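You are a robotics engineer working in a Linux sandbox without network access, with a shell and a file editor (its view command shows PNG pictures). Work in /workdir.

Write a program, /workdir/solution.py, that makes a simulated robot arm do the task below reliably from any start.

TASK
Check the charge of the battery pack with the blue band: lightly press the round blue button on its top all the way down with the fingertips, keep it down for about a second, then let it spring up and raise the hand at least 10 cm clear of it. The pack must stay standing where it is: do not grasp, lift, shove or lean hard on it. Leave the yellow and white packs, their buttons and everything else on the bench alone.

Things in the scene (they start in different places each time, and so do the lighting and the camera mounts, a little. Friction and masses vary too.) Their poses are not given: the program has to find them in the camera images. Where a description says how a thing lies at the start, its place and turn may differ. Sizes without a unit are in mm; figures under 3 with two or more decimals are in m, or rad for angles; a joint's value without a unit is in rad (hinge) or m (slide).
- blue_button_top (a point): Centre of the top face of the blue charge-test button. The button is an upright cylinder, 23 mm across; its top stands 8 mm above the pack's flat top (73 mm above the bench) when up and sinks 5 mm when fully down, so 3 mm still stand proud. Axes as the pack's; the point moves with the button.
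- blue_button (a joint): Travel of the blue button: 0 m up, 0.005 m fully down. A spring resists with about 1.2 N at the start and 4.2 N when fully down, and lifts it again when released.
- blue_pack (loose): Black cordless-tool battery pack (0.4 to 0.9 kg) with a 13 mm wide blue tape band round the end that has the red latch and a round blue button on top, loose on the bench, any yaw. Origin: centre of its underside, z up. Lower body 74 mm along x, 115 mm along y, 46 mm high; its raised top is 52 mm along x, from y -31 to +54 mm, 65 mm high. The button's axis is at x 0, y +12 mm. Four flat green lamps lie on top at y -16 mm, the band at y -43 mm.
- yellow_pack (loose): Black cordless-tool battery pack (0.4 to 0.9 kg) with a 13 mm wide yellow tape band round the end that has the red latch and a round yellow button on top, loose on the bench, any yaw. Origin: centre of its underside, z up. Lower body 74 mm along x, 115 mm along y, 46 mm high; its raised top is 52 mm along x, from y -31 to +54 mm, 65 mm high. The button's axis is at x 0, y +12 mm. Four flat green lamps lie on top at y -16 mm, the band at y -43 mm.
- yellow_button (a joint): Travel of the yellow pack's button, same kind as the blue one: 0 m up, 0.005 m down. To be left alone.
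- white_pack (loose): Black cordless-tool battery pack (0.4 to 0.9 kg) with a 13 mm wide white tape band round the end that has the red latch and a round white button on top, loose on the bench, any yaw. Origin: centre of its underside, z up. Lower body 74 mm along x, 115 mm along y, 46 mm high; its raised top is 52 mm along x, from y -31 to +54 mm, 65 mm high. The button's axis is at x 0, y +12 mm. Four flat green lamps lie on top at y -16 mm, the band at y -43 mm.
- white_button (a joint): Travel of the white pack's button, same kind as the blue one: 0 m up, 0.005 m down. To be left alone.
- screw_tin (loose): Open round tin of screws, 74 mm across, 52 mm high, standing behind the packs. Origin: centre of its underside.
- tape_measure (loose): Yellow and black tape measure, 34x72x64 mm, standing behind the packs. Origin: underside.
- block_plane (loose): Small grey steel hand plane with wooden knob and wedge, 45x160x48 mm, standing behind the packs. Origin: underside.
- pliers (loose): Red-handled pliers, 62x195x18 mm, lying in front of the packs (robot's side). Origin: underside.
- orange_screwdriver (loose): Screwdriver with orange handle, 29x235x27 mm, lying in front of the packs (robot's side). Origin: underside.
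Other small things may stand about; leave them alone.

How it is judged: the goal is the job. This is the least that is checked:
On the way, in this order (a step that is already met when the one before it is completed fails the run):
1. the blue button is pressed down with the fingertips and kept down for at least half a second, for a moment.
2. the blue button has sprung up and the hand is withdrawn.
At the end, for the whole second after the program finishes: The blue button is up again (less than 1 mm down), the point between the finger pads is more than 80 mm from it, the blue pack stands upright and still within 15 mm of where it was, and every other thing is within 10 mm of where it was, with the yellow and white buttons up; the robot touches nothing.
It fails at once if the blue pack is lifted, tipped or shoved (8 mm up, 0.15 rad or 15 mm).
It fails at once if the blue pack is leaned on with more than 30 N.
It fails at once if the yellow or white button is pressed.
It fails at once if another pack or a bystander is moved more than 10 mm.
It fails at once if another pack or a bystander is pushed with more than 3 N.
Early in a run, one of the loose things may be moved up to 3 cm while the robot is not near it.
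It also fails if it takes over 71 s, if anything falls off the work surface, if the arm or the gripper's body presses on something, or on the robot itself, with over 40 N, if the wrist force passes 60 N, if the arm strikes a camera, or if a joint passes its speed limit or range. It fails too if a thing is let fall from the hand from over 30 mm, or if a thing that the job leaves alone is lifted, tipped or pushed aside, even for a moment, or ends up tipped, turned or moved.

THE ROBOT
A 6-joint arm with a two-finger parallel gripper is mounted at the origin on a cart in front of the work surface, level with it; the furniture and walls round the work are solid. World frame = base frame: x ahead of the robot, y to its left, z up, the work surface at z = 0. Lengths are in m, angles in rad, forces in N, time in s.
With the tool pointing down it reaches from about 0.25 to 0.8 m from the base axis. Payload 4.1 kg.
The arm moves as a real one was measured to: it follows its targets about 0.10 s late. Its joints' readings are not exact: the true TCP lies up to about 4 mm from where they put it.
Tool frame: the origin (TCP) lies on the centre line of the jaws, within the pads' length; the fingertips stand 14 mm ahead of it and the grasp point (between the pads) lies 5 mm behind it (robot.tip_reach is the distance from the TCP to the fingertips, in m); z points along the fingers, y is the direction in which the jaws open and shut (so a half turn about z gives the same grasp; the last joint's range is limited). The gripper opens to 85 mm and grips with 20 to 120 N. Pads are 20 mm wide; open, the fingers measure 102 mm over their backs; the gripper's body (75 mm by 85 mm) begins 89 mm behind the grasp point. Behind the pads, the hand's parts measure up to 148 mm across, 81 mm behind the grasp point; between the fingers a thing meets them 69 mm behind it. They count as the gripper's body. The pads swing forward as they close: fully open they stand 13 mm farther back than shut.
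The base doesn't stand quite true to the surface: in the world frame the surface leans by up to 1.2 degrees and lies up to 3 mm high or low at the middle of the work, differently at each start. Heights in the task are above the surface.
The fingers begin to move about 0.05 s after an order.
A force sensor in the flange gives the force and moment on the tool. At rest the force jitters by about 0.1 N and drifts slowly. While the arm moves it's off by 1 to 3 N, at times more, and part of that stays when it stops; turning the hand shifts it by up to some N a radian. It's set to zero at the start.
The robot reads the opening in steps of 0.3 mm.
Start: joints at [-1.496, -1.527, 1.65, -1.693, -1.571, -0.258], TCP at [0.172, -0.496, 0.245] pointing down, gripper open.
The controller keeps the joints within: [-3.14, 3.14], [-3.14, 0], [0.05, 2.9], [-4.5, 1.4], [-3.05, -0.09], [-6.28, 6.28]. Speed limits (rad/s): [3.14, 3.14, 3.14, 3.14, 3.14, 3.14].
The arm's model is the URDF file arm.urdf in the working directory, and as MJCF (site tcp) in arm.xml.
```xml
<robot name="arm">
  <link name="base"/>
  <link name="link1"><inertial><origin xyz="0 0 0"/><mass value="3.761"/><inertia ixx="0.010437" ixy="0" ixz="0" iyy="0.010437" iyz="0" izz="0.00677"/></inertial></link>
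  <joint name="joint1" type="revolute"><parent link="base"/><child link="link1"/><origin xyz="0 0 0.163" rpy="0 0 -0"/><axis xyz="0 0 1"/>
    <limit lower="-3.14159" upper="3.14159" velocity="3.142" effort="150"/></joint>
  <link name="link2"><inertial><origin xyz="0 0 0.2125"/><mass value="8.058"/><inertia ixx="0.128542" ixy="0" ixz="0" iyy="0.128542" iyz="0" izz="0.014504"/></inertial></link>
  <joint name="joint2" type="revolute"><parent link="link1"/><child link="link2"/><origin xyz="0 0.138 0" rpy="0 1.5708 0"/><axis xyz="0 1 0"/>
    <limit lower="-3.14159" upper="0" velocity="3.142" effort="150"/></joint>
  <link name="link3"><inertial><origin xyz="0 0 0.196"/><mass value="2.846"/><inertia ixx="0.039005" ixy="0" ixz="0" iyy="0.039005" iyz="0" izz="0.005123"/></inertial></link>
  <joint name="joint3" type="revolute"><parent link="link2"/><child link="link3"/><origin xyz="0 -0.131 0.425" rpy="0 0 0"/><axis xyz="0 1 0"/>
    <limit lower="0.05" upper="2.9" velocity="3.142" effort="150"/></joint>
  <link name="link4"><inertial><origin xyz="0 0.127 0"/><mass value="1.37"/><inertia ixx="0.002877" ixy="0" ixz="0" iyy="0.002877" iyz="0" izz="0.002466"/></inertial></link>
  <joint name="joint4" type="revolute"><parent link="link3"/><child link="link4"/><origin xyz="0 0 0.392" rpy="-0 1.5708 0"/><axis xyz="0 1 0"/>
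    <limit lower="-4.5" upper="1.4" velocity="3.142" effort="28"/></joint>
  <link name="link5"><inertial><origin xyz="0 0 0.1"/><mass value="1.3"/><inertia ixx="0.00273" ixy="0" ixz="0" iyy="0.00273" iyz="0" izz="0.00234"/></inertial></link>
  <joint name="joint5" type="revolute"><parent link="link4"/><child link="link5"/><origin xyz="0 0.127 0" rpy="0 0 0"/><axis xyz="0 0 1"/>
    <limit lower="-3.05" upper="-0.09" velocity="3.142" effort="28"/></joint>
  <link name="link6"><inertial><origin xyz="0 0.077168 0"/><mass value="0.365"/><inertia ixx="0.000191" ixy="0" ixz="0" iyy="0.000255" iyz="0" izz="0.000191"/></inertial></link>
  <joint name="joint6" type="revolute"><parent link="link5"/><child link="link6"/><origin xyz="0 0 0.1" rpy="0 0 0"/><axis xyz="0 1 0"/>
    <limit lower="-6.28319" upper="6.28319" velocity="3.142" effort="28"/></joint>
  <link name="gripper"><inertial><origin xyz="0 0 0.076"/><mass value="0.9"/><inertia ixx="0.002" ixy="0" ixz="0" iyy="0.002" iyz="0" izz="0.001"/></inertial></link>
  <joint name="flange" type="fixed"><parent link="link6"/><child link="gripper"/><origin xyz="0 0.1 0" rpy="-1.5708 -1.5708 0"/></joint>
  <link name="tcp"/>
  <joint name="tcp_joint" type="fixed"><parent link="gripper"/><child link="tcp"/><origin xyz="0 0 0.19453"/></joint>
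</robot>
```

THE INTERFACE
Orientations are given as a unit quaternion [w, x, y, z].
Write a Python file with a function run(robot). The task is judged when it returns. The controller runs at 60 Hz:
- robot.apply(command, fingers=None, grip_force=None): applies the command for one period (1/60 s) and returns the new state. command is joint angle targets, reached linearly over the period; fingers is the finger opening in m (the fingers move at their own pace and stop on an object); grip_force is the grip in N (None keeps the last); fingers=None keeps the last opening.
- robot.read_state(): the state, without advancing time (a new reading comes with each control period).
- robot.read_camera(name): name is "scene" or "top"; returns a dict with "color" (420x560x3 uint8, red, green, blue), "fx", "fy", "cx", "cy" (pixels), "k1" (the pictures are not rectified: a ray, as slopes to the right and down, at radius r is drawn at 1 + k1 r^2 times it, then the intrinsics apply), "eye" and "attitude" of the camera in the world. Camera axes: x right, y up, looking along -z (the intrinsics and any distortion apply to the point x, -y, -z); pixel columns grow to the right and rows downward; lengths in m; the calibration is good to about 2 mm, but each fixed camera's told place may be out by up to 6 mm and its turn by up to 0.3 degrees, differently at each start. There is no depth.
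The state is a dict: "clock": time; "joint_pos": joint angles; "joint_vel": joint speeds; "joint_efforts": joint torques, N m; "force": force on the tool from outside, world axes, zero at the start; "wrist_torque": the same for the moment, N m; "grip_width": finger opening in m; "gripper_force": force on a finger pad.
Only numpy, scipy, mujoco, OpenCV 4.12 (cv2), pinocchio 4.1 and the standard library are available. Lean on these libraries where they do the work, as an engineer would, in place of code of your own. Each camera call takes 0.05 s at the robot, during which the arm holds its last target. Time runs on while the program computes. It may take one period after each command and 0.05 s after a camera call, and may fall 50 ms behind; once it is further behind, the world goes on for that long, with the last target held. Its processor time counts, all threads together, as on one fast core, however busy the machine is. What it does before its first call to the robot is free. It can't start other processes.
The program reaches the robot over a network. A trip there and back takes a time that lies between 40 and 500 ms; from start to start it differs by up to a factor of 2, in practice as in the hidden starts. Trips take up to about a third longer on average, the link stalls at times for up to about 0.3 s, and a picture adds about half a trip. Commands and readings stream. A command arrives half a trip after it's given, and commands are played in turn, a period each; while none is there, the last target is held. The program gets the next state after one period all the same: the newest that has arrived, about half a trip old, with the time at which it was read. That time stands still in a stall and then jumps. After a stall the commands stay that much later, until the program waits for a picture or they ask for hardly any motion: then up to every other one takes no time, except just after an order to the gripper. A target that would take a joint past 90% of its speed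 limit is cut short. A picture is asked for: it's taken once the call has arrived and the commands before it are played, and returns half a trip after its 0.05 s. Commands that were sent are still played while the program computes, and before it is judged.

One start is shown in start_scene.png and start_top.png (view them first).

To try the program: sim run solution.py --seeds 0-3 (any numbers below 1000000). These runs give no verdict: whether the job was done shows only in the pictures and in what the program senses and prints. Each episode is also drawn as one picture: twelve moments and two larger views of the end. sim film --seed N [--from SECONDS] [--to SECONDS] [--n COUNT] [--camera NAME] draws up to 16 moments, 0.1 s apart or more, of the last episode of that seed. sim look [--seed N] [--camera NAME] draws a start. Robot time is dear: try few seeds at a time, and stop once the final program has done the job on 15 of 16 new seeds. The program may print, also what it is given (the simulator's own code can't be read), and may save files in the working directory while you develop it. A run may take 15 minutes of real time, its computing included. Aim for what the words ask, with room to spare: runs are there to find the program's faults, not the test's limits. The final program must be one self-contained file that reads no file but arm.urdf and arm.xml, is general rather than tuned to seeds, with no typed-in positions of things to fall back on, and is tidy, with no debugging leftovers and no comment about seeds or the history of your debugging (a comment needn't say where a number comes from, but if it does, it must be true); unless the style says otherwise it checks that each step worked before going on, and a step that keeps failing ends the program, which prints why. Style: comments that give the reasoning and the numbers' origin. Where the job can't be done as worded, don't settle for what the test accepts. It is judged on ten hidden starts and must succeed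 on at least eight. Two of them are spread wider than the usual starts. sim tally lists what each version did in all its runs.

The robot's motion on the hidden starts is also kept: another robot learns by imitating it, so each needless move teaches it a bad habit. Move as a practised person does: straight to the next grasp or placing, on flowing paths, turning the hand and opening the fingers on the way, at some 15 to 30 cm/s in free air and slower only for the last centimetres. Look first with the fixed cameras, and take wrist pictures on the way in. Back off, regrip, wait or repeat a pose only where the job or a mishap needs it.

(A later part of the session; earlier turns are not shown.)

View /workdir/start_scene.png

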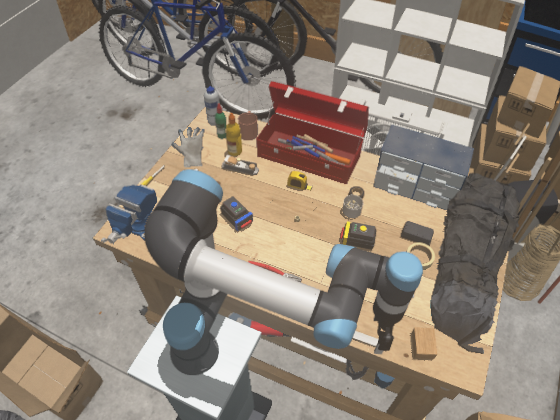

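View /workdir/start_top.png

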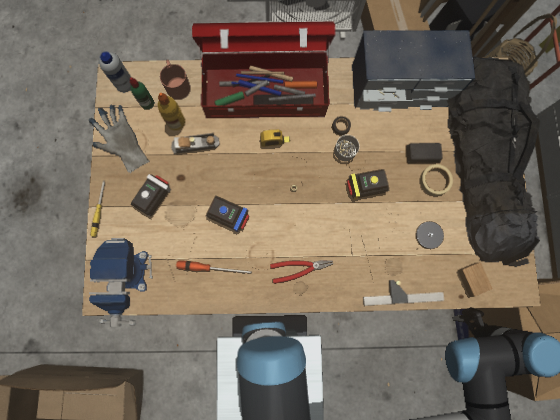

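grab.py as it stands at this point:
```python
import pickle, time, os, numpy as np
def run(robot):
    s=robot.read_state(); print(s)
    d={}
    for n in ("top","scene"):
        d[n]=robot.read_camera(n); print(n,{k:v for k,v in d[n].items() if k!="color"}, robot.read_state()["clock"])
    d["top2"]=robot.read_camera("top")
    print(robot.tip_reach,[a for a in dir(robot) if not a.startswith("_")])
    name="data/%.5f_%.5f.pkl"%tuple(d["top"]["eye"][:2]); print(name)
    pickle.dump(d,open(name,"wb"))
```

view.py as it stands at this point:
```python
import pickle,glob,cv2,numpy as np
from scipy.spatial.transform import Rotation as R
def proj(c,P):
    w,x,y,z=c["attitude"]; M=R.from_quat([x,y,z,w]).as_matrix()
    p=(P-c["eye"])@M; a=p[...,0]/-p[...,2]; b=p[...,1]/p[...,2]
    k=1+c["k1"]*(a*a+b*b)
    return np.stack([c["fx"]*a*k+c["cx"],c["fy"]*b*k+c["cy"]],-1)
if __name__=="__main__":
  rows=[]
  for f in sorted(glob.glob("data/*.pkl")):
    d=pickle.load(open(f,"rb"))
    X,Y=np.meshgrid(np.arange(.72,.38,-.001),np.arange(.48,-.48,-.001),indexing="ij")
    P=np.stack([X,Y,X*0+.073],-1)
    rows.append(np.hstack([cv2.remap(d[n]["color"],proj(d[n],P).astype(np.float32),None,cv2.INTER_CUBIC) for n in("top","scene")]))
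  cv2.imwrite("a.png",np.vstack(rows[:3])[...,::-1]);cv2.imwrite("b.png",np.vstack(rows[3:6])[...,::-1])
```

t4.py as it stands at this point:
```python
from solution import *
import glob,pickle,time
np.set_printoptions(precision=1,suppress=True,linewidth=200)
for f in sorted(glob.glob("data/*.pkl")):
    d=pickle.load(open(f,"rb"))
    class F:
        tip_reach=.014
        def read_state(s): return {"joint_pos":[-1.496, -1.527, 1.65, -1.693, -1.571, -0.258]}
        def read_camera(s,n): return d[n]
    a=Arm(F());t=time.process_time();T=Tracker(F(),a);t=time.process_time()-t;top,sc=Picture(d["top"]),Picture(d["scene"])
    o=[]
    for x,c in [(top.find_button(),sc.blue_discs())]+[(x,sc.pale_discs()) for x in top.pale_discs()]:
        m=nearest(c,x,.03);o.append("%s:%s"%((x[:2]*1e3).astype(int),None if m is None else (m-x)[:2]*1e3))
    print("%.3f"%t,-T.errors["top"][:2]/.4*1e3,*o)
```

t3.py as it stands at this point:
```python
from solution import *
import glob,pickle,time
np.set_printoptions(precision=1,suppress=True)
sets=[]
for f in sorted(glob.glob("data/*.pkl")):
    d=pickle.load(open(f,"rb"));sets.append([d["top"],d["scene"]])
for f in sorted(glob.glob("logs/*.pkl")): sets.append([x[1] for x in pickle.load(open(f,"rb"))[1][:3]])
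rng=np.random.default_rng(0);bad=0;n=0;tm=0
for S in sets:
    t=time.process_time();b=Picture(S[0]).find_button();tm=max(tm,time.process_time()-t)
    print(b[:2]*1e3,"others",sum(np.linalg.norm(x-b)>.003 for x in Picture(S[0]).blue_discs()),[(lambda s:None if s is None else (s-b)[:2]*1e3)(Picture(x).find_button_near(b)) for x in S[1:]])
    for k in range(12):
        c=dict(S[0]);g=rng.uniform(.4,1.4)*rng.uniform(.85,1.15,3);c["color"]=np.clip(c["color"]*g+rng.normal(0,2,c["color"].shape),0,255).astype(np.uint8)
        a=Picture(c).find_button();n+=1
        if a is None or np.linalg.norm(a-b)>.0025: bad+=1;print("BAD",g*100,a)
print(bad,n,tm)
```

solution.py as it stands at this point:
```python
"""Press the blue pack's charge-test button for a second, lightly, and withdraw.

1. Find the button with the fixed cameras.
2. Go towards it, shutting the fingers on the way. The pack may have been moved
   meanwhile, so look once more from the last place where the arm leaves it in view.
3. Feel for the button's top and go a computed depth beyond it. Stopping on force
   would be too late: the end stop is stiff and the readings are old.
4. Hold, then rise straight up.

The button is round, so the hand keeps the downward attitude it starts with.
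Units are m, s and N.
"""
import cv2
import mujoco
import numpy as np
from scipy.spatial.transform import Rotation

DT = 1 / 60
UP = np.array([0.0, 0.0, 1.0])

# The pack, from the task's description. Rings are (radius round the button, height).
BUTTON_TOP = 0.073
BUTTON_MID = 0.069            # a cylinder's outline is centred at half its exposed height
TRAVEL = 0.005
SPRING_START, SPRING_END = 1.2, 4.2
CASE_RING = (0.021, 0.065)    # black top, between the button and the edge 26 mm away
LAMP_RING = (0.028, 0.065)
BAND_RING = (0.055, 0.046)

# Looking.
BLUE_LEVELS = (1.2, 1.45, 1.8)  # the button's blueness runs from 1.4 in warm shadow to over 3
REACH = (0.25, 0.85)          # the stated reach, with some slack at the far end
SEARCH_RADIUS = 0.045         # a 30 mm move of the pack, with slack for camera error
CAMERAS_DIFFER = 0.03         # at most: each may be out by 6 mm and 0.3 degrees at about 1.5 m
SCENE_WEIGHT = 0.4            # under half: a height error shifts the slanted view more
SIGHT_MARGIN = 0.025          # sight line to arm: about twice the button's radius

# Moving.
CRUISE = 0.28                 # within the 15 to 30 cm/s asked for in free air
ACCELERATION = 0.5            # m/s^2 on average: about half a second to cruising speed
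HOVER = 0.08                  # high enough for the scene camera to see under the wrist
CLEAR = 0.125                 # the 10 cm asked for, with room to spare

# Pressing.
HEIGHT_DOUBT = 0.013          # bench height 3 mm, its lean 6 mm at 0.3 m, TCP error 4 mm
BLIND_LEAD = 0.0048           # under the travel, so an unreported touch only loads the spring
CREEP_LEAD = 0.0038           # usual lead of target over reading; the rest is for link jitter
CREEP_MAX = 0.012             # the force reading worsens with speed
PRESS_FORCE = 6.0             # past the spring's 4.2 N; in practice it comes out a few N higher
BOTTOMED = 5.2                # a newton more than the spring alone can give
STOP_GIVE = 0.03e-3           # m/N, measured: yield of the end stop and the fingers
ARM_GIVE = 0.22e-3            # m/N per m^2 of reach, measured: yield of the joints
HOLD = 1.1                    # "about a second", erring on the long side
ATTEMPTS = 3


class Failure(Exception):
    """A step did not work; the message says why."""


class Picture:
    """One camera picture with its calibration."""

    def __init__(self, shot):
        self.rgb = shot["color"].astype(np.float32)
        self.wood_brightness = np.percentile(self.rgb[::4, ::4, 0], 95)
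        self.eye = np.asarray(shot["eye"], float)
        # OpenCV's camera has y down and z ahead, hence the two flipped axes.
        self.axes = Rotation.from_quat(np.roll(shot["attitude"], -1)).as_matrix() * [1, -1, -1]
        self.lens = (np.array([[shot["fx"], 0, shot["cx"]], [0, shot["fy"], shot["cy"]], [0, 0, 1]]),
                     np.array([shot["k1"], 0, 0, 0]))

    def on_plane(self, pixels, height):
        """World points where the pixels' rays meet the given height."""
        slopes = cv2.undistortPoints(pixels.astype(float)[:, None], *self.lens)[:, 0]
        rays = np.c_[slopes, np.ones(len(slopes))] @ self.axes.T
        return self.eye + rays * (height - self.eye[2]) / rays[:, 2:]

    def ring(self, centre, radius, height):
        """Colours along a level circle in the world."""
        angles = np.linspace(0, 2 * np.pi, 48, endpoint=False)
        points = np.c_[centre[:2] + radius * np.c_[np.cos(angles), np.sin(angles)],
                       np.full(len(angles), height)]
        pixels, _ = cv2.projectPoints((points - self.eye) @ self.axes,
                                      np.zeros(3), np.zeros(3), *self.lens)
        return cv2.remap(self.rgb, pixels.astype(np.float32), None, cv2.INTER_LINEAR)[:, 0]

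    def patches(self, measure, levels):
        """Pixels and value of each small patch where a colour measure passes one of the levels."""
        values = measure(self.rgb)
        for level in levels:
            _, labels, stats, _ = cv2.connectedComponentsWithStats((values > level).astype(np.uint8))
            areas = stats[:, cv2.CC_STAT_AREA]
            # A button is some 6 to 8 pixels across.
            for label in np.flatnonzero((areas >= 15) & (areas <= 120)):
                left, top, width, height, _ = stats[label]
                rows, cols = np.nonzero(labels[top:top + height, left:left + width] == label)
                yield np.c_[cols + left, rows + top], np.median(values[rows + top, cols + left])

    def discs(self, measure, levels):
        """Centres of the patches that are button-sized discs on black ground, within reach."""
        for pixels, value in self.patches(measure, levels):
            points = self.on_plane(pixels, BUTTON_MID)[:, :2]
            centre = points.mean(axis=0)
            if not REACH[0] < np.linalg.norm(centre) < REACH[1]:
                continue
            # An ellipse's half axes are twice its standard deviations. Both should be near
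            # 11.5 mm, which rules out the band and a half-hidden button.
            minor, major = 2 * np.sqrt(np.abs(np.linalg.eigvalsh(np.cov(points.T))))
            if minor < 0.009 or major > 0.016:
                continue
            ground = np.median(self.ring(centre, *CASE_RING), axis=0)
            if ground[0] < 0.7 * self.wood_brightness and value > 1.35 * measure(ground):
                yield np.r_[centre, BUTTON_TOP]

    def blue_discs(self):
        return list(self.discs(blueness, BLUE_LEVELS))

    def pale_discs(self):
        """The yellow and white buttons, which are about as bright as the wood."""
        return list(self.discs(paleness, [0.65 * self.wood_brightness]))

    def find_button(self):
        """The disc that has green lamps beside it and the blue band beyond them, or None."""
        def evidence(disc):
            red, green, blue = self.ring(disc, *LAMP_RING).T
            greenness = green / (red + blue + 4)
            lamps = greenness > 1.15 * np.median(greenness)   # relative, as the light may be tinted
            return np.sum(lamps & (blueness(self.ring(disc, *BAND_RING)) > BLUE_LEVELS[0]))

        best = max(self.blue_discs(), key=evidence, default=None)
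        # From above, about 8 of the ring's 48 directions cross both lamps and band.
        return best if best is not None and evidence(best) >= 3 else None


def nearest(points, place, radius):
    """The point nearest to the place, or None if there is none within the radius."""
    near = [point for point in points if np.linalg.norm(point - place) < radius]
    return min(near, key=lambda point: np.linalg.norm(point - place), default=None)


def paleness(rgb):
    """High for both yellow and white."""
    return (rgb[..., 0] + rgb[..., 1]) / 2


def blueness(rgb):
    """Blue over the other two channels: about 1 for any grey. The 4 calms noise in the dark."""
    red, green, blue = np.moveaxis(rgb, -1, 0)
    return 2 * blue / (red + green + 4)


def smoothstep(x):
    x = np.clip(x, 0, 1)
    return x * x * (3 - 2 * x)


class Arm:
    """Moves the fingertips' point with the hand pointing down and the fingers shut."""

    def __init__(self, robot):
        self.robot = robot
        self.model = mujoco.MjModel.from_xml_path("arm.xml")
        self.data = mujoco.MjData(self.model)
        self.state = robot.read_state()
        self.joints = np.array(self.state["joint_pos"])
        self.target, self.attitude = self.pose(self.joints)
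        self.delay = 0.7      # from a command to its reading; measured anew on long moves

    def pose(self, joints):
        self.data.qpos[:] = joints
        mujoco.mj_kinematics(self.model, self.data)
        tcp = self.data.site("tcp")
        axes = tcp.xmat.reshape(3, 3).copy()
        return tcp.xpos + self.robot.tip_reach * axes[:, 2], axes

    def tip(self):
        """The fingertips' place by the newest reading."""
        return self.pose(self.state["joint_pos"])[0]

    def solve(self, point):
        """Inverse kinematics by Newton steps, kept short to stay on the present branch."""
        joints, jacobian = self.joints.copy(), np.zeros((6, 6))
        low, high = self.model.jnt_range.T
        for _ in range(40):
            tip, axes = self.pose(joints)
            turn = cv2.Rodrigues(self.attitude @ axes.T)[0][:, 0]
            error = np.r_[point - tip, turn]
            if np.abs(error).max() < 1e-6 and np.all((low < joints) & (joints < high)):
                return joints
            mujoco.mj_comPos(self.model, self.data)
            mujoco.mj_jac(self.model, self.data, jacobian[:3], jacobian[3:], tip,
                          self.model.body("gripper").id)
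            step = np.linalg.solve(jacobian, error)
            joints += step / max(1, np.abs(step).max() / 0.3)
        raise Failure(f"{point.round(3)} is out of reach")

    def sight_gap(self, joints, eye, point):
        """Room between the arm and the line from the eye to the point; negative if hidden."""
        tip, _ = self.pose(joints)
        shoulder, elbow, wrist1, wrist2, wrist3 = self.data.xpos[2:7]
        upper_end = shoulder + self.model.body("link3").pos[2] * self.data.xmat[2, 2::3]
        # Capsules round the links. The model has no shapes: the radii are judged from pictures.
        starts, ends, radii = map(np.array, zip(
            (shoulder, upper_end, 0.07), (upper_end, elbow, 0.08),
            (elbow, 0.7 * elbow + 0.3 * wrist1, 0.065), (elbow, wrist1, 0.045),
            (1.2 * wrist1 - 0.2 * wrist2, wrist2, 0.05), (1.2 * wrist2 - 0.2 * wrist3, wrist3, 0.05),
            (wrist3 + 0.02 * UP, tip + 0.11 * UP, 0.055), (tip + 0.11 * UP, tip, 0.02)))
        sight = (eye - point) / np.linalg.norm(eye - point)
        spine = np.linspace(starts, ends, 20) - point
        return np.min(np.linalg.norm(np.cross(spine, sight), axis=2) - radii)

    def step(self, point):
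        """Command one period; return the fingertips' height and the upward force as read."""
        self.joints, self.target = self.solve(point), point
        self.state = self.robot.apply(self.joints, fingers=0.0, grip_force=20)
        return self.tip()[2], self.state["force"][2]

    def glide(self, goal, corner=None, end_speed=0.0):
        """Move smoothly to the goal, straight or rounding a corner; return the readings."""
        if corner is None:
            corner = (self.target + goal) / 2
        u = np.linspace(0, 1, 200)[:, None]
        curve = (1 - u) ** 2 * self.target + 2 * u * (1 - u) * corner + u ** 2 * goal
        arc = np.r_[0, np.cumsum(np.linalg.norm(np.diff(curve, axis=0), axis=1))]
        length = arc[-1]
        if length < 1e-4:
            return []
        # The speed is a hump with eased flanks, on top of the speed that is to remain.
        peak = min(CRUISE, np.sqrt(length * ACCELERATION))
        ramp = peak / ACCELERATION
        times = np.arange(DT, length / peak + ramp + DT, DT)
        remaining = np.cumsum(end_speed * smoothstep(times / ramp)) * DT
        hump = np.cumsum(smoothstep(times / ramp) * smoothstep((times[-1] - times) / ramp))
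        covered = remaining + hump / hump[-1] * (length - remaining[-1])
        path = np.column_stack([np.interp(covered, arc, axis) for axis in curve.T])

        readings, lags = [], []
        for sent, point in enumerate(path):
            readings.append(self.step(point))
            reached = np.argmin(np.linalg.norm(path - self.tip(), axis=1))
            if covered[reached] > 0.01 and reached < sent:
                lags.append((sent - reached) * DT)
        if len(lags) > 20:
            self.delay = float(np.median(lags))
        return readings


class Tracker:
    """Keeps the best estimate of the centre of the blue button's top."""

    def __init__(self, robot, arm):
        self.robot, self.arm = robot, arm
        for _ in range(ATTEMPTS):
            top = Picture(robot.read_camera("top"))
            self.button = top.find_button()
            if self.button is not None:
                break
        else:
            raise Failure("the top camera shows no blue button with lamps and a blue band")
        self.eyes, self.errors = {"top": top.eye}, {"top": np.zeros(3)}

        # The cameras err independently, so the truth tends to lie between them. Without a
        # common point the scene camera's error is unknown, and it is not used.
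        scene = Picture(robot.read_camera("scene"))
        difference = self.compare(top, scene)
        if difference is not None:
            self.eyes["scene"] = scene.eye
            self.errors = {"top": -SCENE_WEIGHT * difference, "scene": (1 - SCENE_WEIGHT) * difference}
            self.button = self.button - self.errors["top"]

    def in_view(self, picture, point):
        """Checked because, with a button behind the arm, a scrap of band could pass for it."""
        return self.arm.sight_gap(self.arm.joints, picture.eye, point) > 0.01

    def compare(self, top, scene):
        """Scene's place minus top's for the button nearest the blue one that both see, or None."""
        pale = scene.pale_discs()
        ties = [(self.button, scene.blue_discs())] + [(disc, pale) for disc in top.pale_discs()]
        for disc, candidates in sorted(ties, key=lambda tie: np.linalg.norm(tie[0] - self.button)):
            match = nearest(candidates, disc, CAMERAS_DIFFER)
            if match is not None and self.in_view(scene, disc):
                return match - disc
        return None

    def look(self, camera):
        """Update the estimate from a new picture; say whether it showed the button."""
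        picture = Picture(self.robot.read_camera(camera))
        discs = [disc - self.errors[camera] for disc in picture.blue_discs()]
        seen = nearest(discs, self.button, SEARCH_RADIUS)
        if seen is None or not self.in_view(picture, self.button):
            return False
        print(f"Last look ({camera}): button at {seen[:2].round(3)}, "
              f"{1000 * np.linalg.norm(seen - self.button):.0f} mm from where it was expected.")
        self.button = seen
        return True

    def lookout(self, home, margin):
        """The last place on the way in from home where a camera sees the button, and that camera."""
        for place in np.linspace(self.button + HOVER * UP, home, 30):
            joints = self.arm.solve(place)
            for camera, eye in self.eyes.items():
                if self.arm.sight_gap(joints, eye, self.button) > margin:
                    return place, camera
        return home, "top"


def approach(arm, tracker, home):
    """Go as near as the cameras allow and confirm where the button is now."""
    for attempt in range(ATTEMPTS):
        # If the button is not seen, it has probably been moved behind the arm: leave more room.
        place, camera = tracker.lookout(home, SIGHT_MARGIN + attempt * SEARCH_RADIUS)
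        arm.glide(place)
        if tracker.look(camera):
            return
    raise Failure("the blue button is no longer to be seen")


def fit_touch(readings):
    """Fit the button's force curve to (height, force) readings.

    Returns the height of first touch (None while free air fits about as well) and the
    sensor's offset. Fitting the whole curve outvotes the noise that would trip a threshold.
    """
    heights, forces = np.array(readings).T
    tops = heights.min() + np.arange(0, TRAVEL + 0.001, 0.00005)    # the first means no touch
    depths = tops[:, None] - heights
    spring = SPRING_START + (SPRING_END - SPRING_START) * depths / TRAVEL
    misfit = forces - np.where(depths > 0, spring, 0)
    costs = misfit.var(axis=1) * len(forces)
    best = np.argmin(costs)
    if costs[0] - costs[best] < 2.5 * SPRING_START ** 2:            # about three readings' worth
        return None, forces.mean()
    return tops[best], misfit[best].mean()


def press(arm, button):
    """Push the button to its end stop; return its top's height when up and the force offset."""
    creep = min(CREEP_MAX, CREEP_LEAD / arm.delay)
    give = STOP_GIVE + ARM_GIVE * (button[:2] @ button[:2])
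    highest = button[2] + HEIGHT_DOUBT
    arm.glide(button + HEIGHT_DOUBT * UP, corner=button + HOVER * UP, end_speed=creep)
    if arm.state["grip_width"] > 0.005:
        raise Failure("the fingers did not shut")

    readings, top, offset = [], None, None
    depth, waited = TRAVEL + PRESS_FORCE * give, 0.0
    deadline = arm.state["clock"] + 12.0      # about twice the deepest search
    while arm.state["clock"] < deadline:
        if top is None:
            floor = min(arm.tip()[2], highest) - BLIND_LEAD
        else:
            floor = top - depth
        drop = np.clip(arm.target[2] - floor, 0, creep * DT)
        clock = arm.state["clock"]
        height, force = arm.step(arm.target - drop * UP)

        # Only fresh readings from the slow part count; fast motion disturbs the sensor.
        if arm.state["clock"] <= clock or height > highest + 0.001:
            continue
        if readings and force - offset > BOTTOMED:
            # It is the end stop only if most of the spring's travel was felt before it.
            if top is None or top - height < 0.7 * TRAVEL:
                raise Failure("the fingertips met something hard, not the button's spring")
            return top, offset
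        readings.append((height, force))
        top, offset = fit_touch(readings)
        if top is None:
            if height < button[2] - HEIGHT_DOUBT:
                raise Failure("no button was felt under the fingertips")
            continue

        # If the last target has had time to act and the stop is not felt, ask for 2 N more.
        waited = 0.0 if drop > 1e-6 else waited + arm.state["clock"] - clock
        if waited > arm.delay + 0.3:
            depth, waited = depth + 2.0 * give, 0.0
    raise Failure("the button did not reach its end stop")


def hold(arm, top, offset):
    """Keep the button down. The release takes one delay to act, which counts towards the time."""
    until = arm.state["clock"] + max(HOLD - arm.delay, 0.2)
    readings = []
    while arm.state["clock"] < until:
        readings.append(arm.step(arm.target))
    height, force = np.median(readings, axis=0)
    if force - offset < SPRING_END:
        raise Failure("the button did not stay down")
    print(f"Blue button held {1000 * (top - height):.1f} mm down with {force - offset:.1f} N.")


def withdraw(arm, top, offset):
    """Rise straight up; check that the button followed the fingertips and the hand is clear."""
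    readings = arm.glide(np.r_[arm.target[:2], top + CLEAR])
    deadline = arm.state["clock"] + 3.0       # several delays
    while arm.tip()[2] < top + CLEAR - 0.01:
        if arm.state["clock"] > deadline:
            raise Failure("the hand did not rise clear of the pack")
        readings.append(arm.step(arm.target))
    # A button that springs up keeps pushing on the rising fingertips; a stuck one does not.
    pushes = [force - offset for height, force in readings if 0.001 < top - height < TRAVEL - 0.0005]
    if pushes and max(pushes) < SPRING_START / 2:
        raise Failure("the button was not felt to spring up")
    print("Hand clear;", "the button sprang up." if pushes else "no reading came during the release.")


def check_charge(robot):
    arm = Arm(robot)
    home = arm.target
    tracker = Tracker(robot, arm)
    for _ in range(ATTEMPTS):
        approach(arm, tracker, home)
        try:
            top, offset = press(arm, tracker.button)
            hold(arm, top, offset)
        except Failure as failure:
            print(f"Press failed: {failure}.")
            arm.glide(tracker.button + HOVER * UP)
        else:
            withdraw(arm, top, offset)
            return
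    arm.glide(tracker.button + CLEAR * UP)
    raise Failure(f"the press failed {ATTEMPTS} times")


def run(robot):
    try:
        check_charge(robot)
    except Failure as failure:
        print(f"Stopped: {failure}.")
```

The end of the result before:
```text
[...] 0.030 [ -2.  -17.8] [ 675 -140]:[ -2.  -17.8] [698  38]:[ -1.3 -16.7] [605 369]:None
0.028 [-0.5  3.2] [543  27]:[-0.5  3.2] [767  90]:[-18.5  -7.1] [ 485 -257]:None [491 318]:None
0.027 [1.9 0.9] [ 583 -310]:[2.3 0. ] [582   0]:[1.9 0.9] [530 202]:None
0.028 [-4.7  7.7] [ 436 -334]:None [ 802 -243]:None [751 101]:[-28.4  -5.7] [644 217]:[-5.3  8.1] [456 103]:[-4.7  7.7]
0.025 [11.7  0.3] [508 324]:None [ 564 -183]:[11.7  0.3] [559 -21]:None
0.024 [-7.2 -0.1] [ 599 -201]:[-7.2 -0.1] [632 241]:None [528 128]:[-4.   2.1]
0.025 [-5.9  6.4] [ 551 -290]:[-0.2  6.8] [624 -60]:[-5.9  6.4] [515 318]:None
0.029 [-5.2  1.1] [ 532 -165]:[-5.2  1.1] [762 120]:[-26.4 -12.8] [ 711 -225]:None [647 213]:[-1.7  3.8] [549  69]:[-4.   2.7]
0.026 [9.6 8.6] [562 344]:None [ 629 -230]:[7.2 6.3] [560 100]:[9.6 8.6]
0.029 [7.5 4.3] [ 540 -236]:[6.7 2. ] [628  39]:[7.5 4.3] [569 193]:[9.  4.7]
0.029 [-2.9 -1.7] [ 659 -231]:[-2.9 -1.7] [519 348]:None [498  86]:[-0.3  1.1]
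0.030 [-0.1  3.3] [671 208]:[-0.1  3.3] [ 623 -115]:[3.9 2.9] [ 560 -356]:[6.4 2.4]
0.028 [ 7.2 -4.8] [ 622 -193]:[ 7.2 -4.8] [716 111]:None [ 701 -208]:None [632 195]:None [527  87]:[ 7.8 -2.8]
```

```bash
cd /workdir; python3 - <<'E'
s=open("solution.py").read()
def rep(a,b):
    global s
    assert s.count(a)==1,a
    s=s.replace(a,b)
def between(a,b,new):
    global s
    i=s.index(a);j=s.index(b,i);s=s[:i]+new+s[j:]
between("    def find_button(self):","def nearest(",'''    def lamps(self, disc):
        """The directions from a disc in which green lamps lie; the case sets the white balance."""
        ground = np.median(self.ring(disc, *CASE_RING), axis=0)
        red, green, blue = (self.ring(disc, *LAMP_RING) / (ground + 1)).T
        return green > 1.15 * np.maximum(red, blue)

    def find_button(self):
        """The blue disc that has lamps beside it and the blue band beyond them, or None."""
        def evidence(disc):
            return np.sum(self.lamps(disc) & (blueness(self.ring(disc, *BAND_RING)) > BLUE_LEVELS[0]))

        best = max(self.blue_discs(), key=evidence, default=None)
        return best if best is not None and evidence(best) >= LAMP_HITS else None

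    def other_buttons(self):
        """The pale discs with lamps beside them, which a knob or a screw head lacks."""
        return [disc for disc in self.pale_discs() if self.lamps(disc).sum() >= LAMP_HITS]


''')
rep("for disc in top.pale_discs()]","for disc in top.other_buttons()]")
rep("REACH = ","LAMP_HITS = 4                 # from above, about 8 of a ring's 48 directions cross the lamps\nREACH = ")
open("solution.py","w").write(s)
E
sed -i 's/for x in top.pale_discs()\]/for x in top.other_buttons()]/; s/1e3,\*o)/1e3,*o,[int(top.lamps(x).sum()) for x in top.pale_discs()])/' t4.py; python3 t4.py
sed -i 's/Picture(x).find_button_near(b)/nearest(Picture(x).blue_discs(),b,.045)/' t3.py; python3 t3.py | grep -E "BAD|^[0-9]"; sed -n 1,165p solution.py
```

```text
0.111 [ 4.4 -5.5] [ 515 -182]:[ 4.4 -5.5] [577 351]:None [551  -2]:[ 4.4 -3.4] [8, 7]
0.034 [-3.2 -1.7] [470 285]:None [587  68]:[-3.2 -1.7] [ 517 -171]:[-0.6 -0.5] [0, 8, 8]
0.032 [ -2.  -17.8] [ 675 -140]:[ -2.  -17.8] [698  38]:[ -1.3 -16.7] [605 369]:None [8, 9]
0.031 [-0.5  3.2] [543  27]:[-0.5  3.2] [ 485 -257]:None [491 318]:None [0, 7, 7]
0.028 [1.9 0.9] [ 583 -310]:[2.3 0. ] [582   0]:[1.9 0.9] [530 202]:None [6, 8]
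0.029 [-4.7  7.7] [ 436 -334]:None [644 217]:[-5.3  8.1] [456 103]:[-4.7  7.7] [0, 0, 7, 8]
0.027 [11.7  0.3] [508 324]:None [ 564 -183]:[11.7  0.3] [559 -21]:None [7, 8]
0.026 [-7.2 -0.1] [ 599 -201]:[-7.2 -0.1] [632 241]:None [528 128]:[-4.   2.1] [8, 9]
0.026 [-5.9  6.4] [ 551 -289]:[-0.4  6.2] [624 -60]:[-5.9  6.4] [515 318]:None [8, 8]
0.030 [-5.2  1.1] [ 532 -165]:[-5.2  1.1] [647 213]:[-1.7  3.8] [549  69]:[-4.   2.7] [0, 0, 8, 7]
0.027 [9.6 8.6] [562 344]:None [ 629 -230]:[7.2 6.3] [560 100]:[9.6 8.6] [5, 7]
0.029 [7.5 4.3] [ 540 -236]:[6.8 1.8] [628  39]:[7.5 4.3] [569 193]:[9.  4.7] [5, 8]
0.029 [-2.9 -1.7] [ 659 -231]:[-2.9 -1.7] [519 348]:None [5, 3]
0.030 [-0.1  3.3] [671 208]:[-0.1  3.3] [ 623 -115]:[3.9 2.9] [ 560 -356]:[6.4 2.4] [6, 8]
0.031 [ 7.2 -4.8] [ 622 -193]:[ 7.2 -4.8] [632 195]:None [527  87]:[ 7.8 -2.8] [0, 0, 8, 7]
0 312 0.037921406000000046
"""Press the blue pack's charge-test button for a second, lightly, and withdraw.

1. Find the button with the fixed cameras.
2. Go towards it, shutting the fingers on the way. The pack may have been moved
   meanwhile, so look once more from the last place where the arm leaves it in view.
3. Feel for the button's top and go a computed depth beyond it. Stopping on force
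   would be too late: the end stop is stiff and the readings are old.
4. Hold, then rise straight up.

The button is round, so the hand keeps the downward attitude it starts with.
Units are m, s and N.
"""
import cv2
import mujoco
import numpy as np
from scipy.spatial.transform import Rotation

DT = 1 / 60
UP = np.array([0.0, 0.0, 1.0])

# The pack, from the task's description. Rings are (radius round the button, height).
BUTTON_TOP = 0.073
BUTTON_MID = 0.069            # a cylinder's outline is centred at half its exposed height
TRAVEL = 0.005
SPRING_START, SPRING_END = 1.2, 4.2
CASE_RING = (0.021, 0.065)    # black top, between the button and the edge 26 mm away
LAMP_RING = (0.028, 0.065)
BAND_RING = (0.055, 0.046)

# Looking.
BLUE_LEVELS = (1.2, 1.45, 1.8)  # the button's blueness runs from 1.4 in warm shadow to over 3
LAMP_HITS = 4                 # from above, about 8 of a ring's 48 directions cross the lamps
REACH = (0.25, 0.85)          # the stated reach, with some slack at the far end
SEARCH_RADIUS = 0.045         # a 30 mm move of the pack, with slack for camera error
CAMERAS_DIFFER = 0.03         # at most: each may be out by 6 mm and 0.3 degrees at about 1.5 m
SCENE_WEIGHT = 0.4            # under half: a height error shifts the slanted view more
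SIGHT_MARGIN = 0.025          # sight line to arm: about twice the button's radius

# Moving.
CRUISE = 0.28                 # within the 15 to 30 cm/s asked for in free air
ACCELERATION = 0.5            # m/s^2 on average: about half a second to cruising speed
HOVER = 0.08                  # high enough for the scene camera to see under the wrist
CLEAR = 0.125                 # the 10 cm asked for, with room to spare

# Pressing.
HEIGHT_DOUBT = 0.013          # bench height 3 mm, its lean 6 mm at 0.3 m, TCP error 4 mm
BLIND_LEAD = 0.0048           # under the travel, so an unreported touch only loads the spring
CREEP_LEAD = 0.0038           # usual lead of target over reading; the rest is for link jitter
CREEP_MAX = 0.012             # the force reading worsens with speed
PRESS_FORCE = 6.0             # past the spring's 4.2 N; in practice it comes out a few N higher
BOTTOMED = 5.2                # a newton more than the spring alone can give
STOP_GIVE = 0.03e-3           # m/N, measured: yield of the end stop and the fingers
ARM_GIVE = 0.22e-3            # m/N per m^2 of reach, measured: yield of the joints
HOLD = 1.1                    # "about a second", erring on the long side
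ATTEMPTS = 3


class Failure(Exception):
    """A step did not work; the message says why."""


class Picture:
    """One camera picture with its calibration."""

    def __init__(self, shot):
        self.rgb = shot["color"].astype(np.float32)
        self.wood_brightness = np.percentile(self.rgb[::4, ::4, 0], 95)
        self.eye = np.asarray(shot["eye"], float)
        # OpenCV's camera has y down and z ahead, hence the two flipped axes.
        self.axes = Rotation.from_quat(np.roll(shot["attitude"], -1)).as_matrix() * [1, -1, -1]
        self.lens = (np.array([[shot["fx"], 0, shot["cx"]], [0, shot["fy"], shot["cy"]], [0, 0, 1]]),
                     np.array([shot["k1"], 0, 0, 0]))

    def on_plane(self, pixels, height):
        """World points where the pixels' rays meet the given height."""
        slopes = cv2.undistortPoints(pixels.astype(float)[:, None], *self.lens)[:, 0]
        rays = np.c_[slopes, np.ones(len(slopes))] @ self.axes.T
        return self.eye + rays * (height - self.eye[2]) / rays[:, 2:]

    def ring(self, centre, radius, height):
        """Colours along a level circle in the world."""
        angles = np.linspace(0, 2 * np.pi, 48, endpoint=False)
        points = np.c_[centre[:2] + radius * np.c_[np.cos(angles), np.sin(angles)],
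                       np.full(len(angles), height)]
        pixels, _ = cv2.projectPoints((points - self.eye) @ self.axes,
                                      np.zeros(3), np.zeros(3), *self.lens)
        return cv2.remap(self.rgb, pixels.astype(np.float32), None, cv2.INTER_LINEAR)[:, 0]

    def patches(self, measure, levels):
        """Pixels and value of each small patch where a colour measure passes one of the levels."""
        values = measure(self.rgb)
        for level in levels:
            _, labels, stats, _ = cv2.connectedComponentsWithStats((values > level).astype(np.uint8))
            areas = stats[:, cv2.CC_STAT_AREA]
            # A button is some 6 to 8 pixels across.
            for label in np.flatnonzero((areas >= 15) & (areas <= 120)):
                left, top, width, height, _ = stats[label]
                rows, cols = np.nonzero(labels[top:top + height, left:left + width] == label)
                yield np.c_[cols + left, rows + top], np.median(values[rows + top, cols + left])

    def discs(self, measure, levels):
        """Centres of the patches that are button-sized discs on black ground, within reach."""
        for pixels, value in self.patches(measure, levels):
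            points = self.on_plane(pixels, BUTTON_MID)[:, :2]
            centre = points.mean(axis=0)
            if not REACH[0] < np.linalg.norm(centre) < REACH[1]:
                continue
            # An ellipse's half axes are twice its standard deviations. Both should be near
            # 11.5 mm, which rules out the band and a half-hidden button.
            minor, major = 2 * np.sqrt(np.abs(np.linalg.eigvalsh(np.cov(points.T))))
            if minor < 0.009 or major > 0.016:
                continue
            ground = np.median(self.ring(centre, *CASE_RING), axis=0)
            if ground[0] < 0.7 * self.wood_brightness and value > 1.35 * measure(ground):
                yield np.r_[centre, BUTTON_TOP]

    def blue_discs(self):
        return list(self.discs(blueness, BLUE_LEVELS))

    def pale_discs(self):
        """The yellow and white buttons, which are about as bright as the wood."""
        return list(self.discs(paleness, [0.65 * self.wood_brightness]))

    def lamps(self, disc):
        """The directions from a disc in which green lamps lie; the case sets the white balance."""
        ground = np.median(self.ring(disc, *CASE_RING), axis=0)
        red, green, blue = (self.ring(disc, *LAMP_RING) / (ground + 1)).T
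        return green > 1.15 * np.maximum(red, blue)

    def find_button(self):
        """The blue disc that has lamps beside it and the blue band beyond them, or None."""
        def evidence(disc):
            return np.sum(self.lamps(disc) & (blueness(self.ring(disc, *BAND_RING)) > BLUE_LEVELS[0]))

        best = max(self.blue_discs(), key=evidence, default=None)
        return best if best is not None and evidence(best) >= LAMP_HITS else None

    def other_buttons(self):
        """The pale discs with lamps beside them, which a knob or a screw head lacks."""
        return [disc for disc in self.pale_discs() if self.lamps(disc).sum() >= LAMP_HITS]


def nearest(points, place, radius):
    """The point nearest to the place, or None if there is none within the radius."""
    near = [point for point in points if np.linalg.norm(point - place) < radius]
    return min(near, key=lambda point: np.linalg.norm(point - place), default=None)


def paleness(rgb):
    """High for both yellow and white."""
    return (rgb[..., 0] + rgb[..., 1]) / 2


def blueness(rgb):
    """Blue over the other two channels: about 1 for any grey. The 4 calms noise in the dark."""
    red, green, blue = np.moveaxis(rgb, -1, 0)
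    return 2 * blue / (red + green + 4)


def smoothstep(x):
    x = np.clip(x, 0, 1)
    return x * x * (3 - 2 * x)


class Arm:
```

```bash
cd /workdir; cat > t5.py <<'E'
from solution import *
import glob,pickle
rows={}
for f in sorted(glob.glob("data/*.pkl")):
    P=Picture(pickle.load(open(f,"rb"))["top"])
    for d in [P.find_button()]+P.pale_discs():
        g0=np.median(P.ring(d,*CASE_RING),axis=0);r,g,b=(P.ring(d,*LAMP_RING)/(g0+1)).T
        for k,v in {"max1.15":g>1.15*np.maximum(r,b),"max1.08":g>1.08*np.maximum(r,b),"mean1.15":2*g>1.15*(r+b),"mean1.12":2*g>1.12*(r+b)}.items(): rows.setdefault(k,[]).append(int(v.sum()))
for k,v in rows.items(): print("%9s"%k,*["%2d"%x for x in v])
E
python3 t5.py
```

```text
  max1.15  7  8  7  8  0  8  8  6  8  9  7  0  7  7  7  6  8  8  0  0  7  8  7  7  8  8  8  9  8  8  8  8  0  0  8  7  7  5  7  8  5  8  7  5  3  8  6  8  7  0  0  8  7
  max1.08  9 10  9  9  0  8  9  8  8  9  8  0  8  9  9  8  8  8  0  0  8  9 13  9  8  8  9  9  9  9  9  8  0  0  8  8  8  8  8  8  7  8  7  7  5  9  7  8  9  0  0  9  9
 mean1.15  7  9  9  9  0  8  8  8  8  9  7  0  7  9  8  8  8  8  0  0  8  8 14  8  8  8  9  9  8  9  9  8  0  0  8  7  7  8  8  8  6  8  7  7  7  9  7  8  7  0  0  8  8
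 mean1.12  9  9  9  9  0  8  9  8  8  9  7  0  8  9  9  8  8  8  0  0  8  9 15  9  8  8  9  9  8  9  9  8  0  0  8  8  8  8  9  8  8  8  7  7  7  9  7  8  9  0  0  9  8
```

```bash
cd /workdir; sed -i 's|return green > 1.15 \* np.maximum(red, blue)|return green > 1.12 * (red + blue) / 2|; s|^LAMP_HITS = 4|LAMP_HITS = 3|' solution.py; python3 t3.py | grep -E "BAD|^[0-9]"; sim run solution.py --seeds 200-215 | grep -v drawn
```

```text
0 312 0.013299235999999937
seed 200: ran (13.11 s)
  peaks (forces smoothed over 0.04 s; joint_speed as a share of its limit): {'wrist_N': 7.04, 'joint_speed': 0.21}
  printed:
    Last look (scene): button at [0.612 0.067], 0 mm from where it was expected.
    Blue button held 5.2 mm down with 6.7 N.
    Hand clear; the button sprang up.
seed 201: ran (5.48 s)
  peaks (forces smoothed over 0.04 s; joint_speed as a share of its limit): {'wrist_N': 0.03, 'joint_speed': 0.0}
  printed:
    Stopped: the blue button is no longer to be seen.
seed 202: ran (13.95 s)
  peaks (forces smoothed over 0.04 s; joint_speed as a share of its limit): {'wrist_N': 8.98, 'joint_speed': 0.19}
  printed:
    Last look (scene): button at [ 0.568 -0.081], 0 mm from where it was expected.
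    Blue button held 5.2 mm down with 8.2 N.
    Hand clear; the button sprang up.
seed 203: ran (6.12 s)
  peaks (forces smoothed over 0.04 s; joint_speed as a share of its limit): {'wrist_N': 1.0, 'joint_speed': 0.11}
  printed:
    Stopped: the blue button is no longer to be seen.
seed 204: ran (12.27 s)
  peaks (forces smoothed over 0.04 s; joint_speed as a share of its limit): {'wrist_N': 8.56, 'joint_speed': 0.21}
  printed:
    Last look (scene): button at [0.539 0.041], 0 mm from where it was expected.
    Blue button held 5.2 mm down with 7.9 N.
    Hand clear; the button sprang up.
seed 205: ran (13.39 s)
  peaks (forces smoothed over 0.04 s; joint_speed as a share of its limit): {'wrist_N': 8.52, 'joint_speed': 0.2}
  printed:
    Last look (top): button at [ 0.465 -0.289], 0 mm from where it was expected.
    Blue button held 5.2 mm down with 7.7 N.
    Hand clear; the button sprang up.
seed 206: ran (13.65 s)
  peaks (forces smoothed over 0.04 s; joint_speed as a share of its limit): {'wrist_N': 8.41, 'joint_speed': 0.19}
  printed:
    Last look (scene): button at [ 0.593 -0.087], 0 mm from where it was expected.
    Blue button held 5.1 mm down with 7.6 N.
    Hand clear; the button sprang up.
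seed 207: ran (10.77 s)
  peaks (forces smoothed over 0.04 s; joint_speed as a share of its limit): {'wrist_N': 9.04, 'joint_speed': 0.19}
  printed:
    Last look (scene): button at [ 0.539 -0.302], 3 mm from where it was expected.
    Blue button held 5.2 mm down with 8.2 N.
    Hand clear; the button sprang up.
seed 208: ran (12.28 s)
  peaks (forces smoothed over 0.04 s; joint_speed as a share of its limit): {'wrist_N': 8.48, 'joint_speed': 0.21}
  printed:
    Last look (top): button at [0.629 0.118], 0 mm from where it was expected.
    Blue button held 5.2 mm down with 7.9 N.
    Hand clear; the button sprang up.
seed 209: ran (11.86 s)
  peaks (forces smoothed over 0.04 s; joint_speed as a share of its limit): {'wrist_N': 8.15, 'joint_speed': 0.19}
  printed:
    Last look (top): button at [ 0.459 -0.345], 0 mm from where it was expected.
    Blue button held 5.2 mm down with 7.4 N.
    Hand clear; the button sprang up.
seed 210: ran (12.69 s)
  peaks (forces smoothed over 0.04 s; joint_speed as a share of its limit): {'wrist_N': 8.52, 'joint_speed': 0.19}
  printed:
    Last look (scene): button at [ 0.535 -0.257], 3 mm from where it was expected.
    Blue button held 5.2 mm down with 7.9 N.
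    Hand clear; the button sprang up.
seed 211: ran (14.66 s)
  peaks (forces smoothed over 0.04 s; joint_speed as a share of its limit): {'wrist_N': 8.49, 'joint_speed': 0.24}
  printed:
    Last look (top): button at [0.566 0.248], 0 mm from where it was expected.
    Blue button held 5.2 mm down with 7.8 N.
    Hand clear; the button sprang up.
seed 212: ran (11.69 s)
  peaks (forces smoothed over 0.04 s; joint_speed as a share of its limit): {'wrist_N': 6.74, 'joint_speed': 0.21}
  printed:
    Last look (scene): button at [0.554 0.034], 1 mm from where it was expected.
    Blue button held 5.2 mm down with 6.3 N.
    Hand clear; the button sprang up.
seed 213: ran (12.52 s)
  peaks (forces smoothed over 0.04 s; joint_speed as a share of its limit): {'wrist_N': 8.19, 'joint_speed': 0.17}
  printed:
    Last look (scene): button at [ 0.597 -0.287], 2 mm from where it was expected.
    Blue button held 5.2 mm down with 7.6 N.
    Hand clear; the button sprang up.
seed 214: ran (12.89 s)
  peaks (forces smoothed over 0.04 s; joint_speed as a share of its limit): {'wrist_N': 7.46, 'joint_speed': 0.27}
  printed:
    Last look (top): button at [0.43 0.19], 0 mm from where it was expected.
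    Blue button held 5.2 mm down with 7.1 N.
    Hand clear; the button sprang up.
seed 215: ran (13.27 s)
  peaks (forces smoothed over 0.04 s; joint_speed as a share of its limit): {'wrist_N': 7.84, 'joint_speed': 0.24}
  printed:
    Last look (top): button at [0.558 0.281], 0 mm from where it was expected.
    Blue button held 5.2 mm down with 7.0 N.
    Hand clear; the button sprang up.
16 run
```

```bash
cd /workdir; sim run grab.py --seeds 201,203 | grep data/ | tee new.txt; cat > t6.py <<'E'
from solution import *
from view import proj
import pickle
ims=[]
for f in open("new.txt").read().split():
    d=pickle.load(open(f,"rb"));P=Picture(d["top"]);im=d["top"]["color"].copy()
    for x in P.blue_discs():
        bl=blueness(P.ring(x,*BAND_RING))>1.2
        print(f,x.round(3),P.lamps(x).sum(),bl.sum(),(P.lamps(x)&bl).sum(),np.median(P.ring(x,*CASE_RING),0));cv2.circle(im,tuple(proj(d["top"],x).astype(int).tolist()),9,(255,0,255))
    ims.append(im)
cv2.imwrite("a.png",cv2.resize(np.hstack(ims),None,fx=1.7,fy=1.7,interpolation=2)[...,::-1])
E
python3 t6.py
```

View /workdir/a.png

```text
    data/0.23851_-0.01088.pkl
    data/0.24501_0.01169.pkl
data/0.23851_-0.01088.pkl [0.455 0.306 0.073] 8 9 8 [62.362305 60.17578  59.262695]
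data/0.23851_-0.01088.pkl [0.455 0.306 0.073] 8 9 8 [62.25879  60.137695 59.12256 ]
data/0.23851_-0.01088.pkl [ 0.189 -0.569  0.073] 31 15 15 [15.4375   17.4375   27.861328]
data/0.23851_-0.01088.pkl [0.455 0.306 0.073] 8 9 8 [62.476562 60.199707 59.12793 ]
data/0.23851_-0.01088.pkl [ 0.19  -0.57   0.073] 21 15 15 [13.953125 16.975586 27.321777]
data/0.24501_0.01169.pkl [0.624 0.141 0.073] 8 10 8 [67.69629  62.470215 57.365234]
data/0.24501_0.01169.pkl [0.623 0.142 0.073] 8 10 8 [67.625    62.328125 57.3291  ]
data/0.24501_0.01169.pkl [0.624 0.141 0.073] 8 10 8 [67.63086  62.473633 57.393555]
data/0.24501_0.01169.pkl [ 0.187 -0.573  0.073] 26 12 12 [30.53418  32.228516 45.958984]
```

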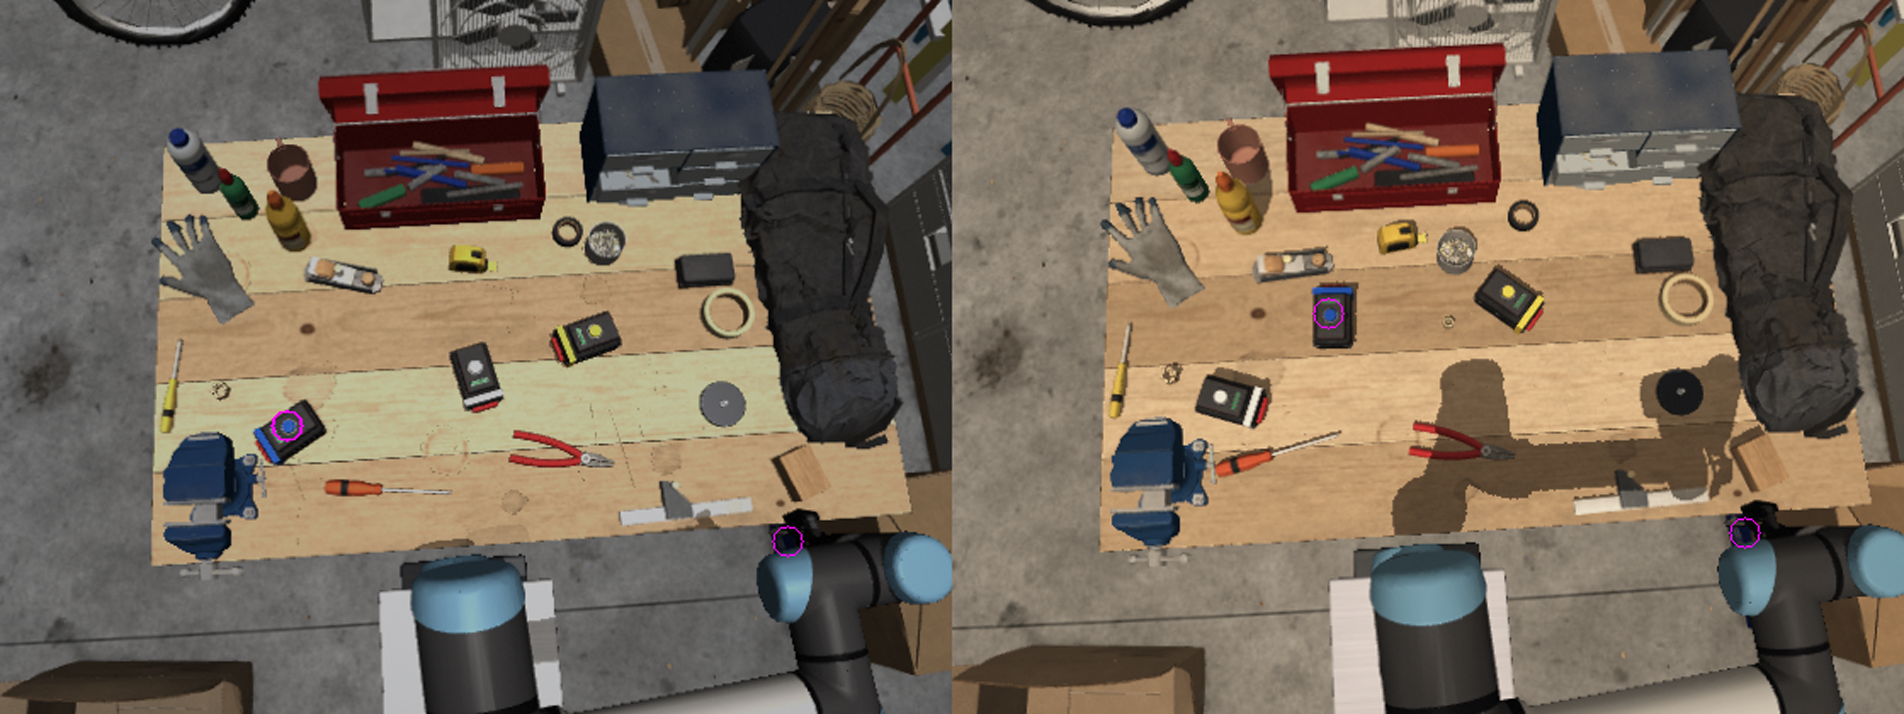

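```bash
cd /workdir; python3 - <<'E'
s=open("solution.py").read()
def rep(a,b):
    global s
    assert s.count(a)==1,a
    s=s.replace(a,b)
def between(a,b,new):
    global s
    i=s.index(a);j=s.index(b,i);s=s[:i]+new+s[j:]
rep(" Rings are (radius round the button, height).","")
between("CASE_RING =","\n# Looking.",'''# Points well inside its parts, in its own axes, from the foot of the button's axis.
ON_BUTTON = [(x, y, BUTTON_TOP) for x in (-0.005, 0, 0.005) for y in (-0.005, 0, 0.005)]
ON_BAND = [(x, -0.055, 0.046) for x in np.linspace(-0.028, 0.028, 9)]
ON_LAMPS = [(x, -0.028, 0.065) for x in np.linspace(-0.012, 0.012, 9)]
ROUND_BUTTON = [(0.021 * np.cos(a), 0.021 * np.sin(a), 0.065) for a in np.arange(16) * np.pi / 8]
ON_CASE = ROUND_BUTTON + [(x, 0.035, 0.065) for x in np.linspace(-0.02, 0.02, 5)]
YAWS = Rotation.from_rotvec(np.outer(np.radians(np.arange(0, 360, 5)), UP)).as_matrix()
''')
between("LAMP_HITS =","REACH =","MIN_LIKENESS = 0.75           # a perfect match to a pack's layout is 1\n")
between("    def ring(self","    def patches(",'''    def colours(self, disc, offsets):
        """Colours at world points, given as offsets from the bench point under a disc."""
        points = np.reshape(offsets, (-1, 3)) + np.r_[disc[:2], 0]
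        pixels, _ = cv2.projectPoints((points - self.eye) @ self.axes,
                                      np.zeros(3), np.zeros(3), *self.lens)
        colours = cv2.remap(self.rgb, pixels.astype(np.float32), None, cv2.INTER_LINEAR)
        return colours.reshape(np.shape(offsets))

''')
rep("np.median(self.ring(centre, *CASE_RING), axis=0)","np.median(self.colours(centre, ROUND_BUTTON), axis=0)")
between("    def lamps(self","def nearest(",'''    def likeness(self, disc):
        """Correlation of a disc's surroundings with a pack's layout, at the best yaw.

        A pack has an even case and a band in its button's colour. Green lamps must lie
        between button and band, or the likeness is 0.
        """
        button, band, case, lamps = (self.colours(disc, np.array(part) @ YAWS)
                                     for part in (ON_BUTTON, ON_BAND, ON_CASE, ON_LAMPS))
        ground = np.median(case, axis=(0, 1))
        seen = np.concatenate([button, band, case], axis=1) - ground
        layout = np.zeros_like(seen[0])
        layout[:len(ON_BUTTON + ON_BAND)] = button.mean(axis=(0, 1)) - ground
        scores = np.sum(seen * layout, axis=(1, 2)) / (
            np.linalg.norm(seen, axis=(1, 2)) * np.linalg.norm(layout) + 1e-6)
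        yaw = np.argmax(scores)
        red, green, blue = lamps[yaw].mean(axis=0) / (ground + 1)   # the case is the white balance
        return scores[yaw] if green > 1.1 * (red + blue) / 2 else 0.0

    def find_button(self):
        """The blue disc most like a pack's button, or None."""
        best = max(self.blue_discs(), key=self.likeness, default=None)
        return best if best is not None and self.likeness(best) > MIN_LIKENESS else None

    def other_buttons(self):
        return [disc for disc in self.pale_discs() if self.likeness(disc) > MIN_LIKENESS]


''')
open("solution.py","w").write(s)
E
cat > t7.py <<'E'
from solution import *
import glob,pickle
np.set_printoptions(precision=2,suppress=True)
for f in sorted(glob.glob("data/*.pkl")):
  d=pickle.load(open(f,"rb"))
  P=Picture(d["top"]);b=P.find_button()
  allp=[P.on_plane(px,BUTTON_MID).mean(0) for px,_ in P.patches(blueness,(1.1,1.2,1.3,1.45,1.6,1.8,2,2.2))]
  print(b[:2],"true %.2f"%P.likeness(b),"false discs",np.array([P.likeness(x) for x in P.blue_discs() if np.linalg.norm(x-b)>.005]),"worst of any blue patch %.2f"%max(P.likeness(x) for x in allp if np.linalg.norm((x-b)[:2])>.01),"pale",np.array([P.likeness(x) for x in P.pale_discs()]))
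E
python3 t7.py; python3 t3.py | grep -E "BAD|^[0-9]"; sed -i 's/,\[int(top.lamps.*\])/)/' t4.py; python3 t4.py | cut -c1-20 | tr '\n' ';'
```

```text
[0.45 0.31] true 1.00 false discs [0. 0.] worst of any blue patch 0.69 pale [1. 1.]
[0.62 0.14] true 1.00 false discs [0.] worst of any blue patch 0.64 pale [0. 0. 1. 1.]
[ 0.52 -0.18] true 1.00 false discs [] worst of any blue patch 0.63 pale [0. 1. 1.]
[0.47 0.29] true 1.00 false discs [] worst of any blue patch 0.72 pale [0. 1. 1.]
[ 0.68 -0.14] true 1.00 false discs [] worst of any blue patch 0.66 pale [1. 1.]
[0.54 0.03] true 1.00 false discs [] worst of any blue patch 0.72 pale [1. 1.]
[ 0.58 -0.31] true 1.00 false discs [] worst of any blue patch 0.69 pale [1. 1.]
[ 0.44 -0.34] true 0.99 false discs [] worst of any blue patch 0.63 pale [0. 0. 1. 1.]
[0.51 0.32] true 1.00 false discs [] worst of any blue patch 0.69 pale [1. 1.]
[ 0.6 -0.2] true 1.00 false discs [] worst of any blue patch 0.72 pale [1. 1.]
[ 0.55 -0.29] true 1.00 false discs [] worst of any blue patch 0.62 pale [1. 1.]
[ 0.53 -0.17] true 1.00 false discs [] worst of any blue patch 0.64 pale [0. 0. 1. 1.]
[0.56 0.34] true 1.00 false discs [] worst of any blue patch 0.65 pale [1. 1.]
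[ 0.54 -0.24] true 1.00 false discs [] worst of any blue patch 0.78 pale [1. 1.]
[ 0.66 -0.23] true 1.00 false discs [] worst of any blue patch 0.62 pale [1. 1.]
[0.67 0.21] true 1.00 false discs [0.] worst of any blue patch 0.69 pale [1. 1.]
[ 0.62 -0.19] true 1.00 false discs [] worst of any blue patch 0.61 pale [0. 0. 1. 1.]
0 336 0.02177991299999993
0.112 [-0. -0.] [454;0.039 [14.1 -9.2] [6;0.032 [ 4.6 -5.7] [ ;0.033 [-3.2 -1.7] [4;0.035 [ -1.9 -17.9] ;0.031 [-0.3  4.4] [5;0.031 [1.9 0.9] [ 58;0.033 [-4.7  7.7] [ ;0.032 [11.7  0.3] [5;0.031 [-6.  -0.5] [ ;0.029 [-5.9  6.4] [ ;0.034 [-5.2  1.1] [ ;0.030 [9.6 8.6] [562;0.030 [7.5 4.3] [ 54;0.030 [-2.6 -1.5] [ ;0.031 [0.7 4.2] [671;0.030 [ 7.3 -5.6] [ ;
```

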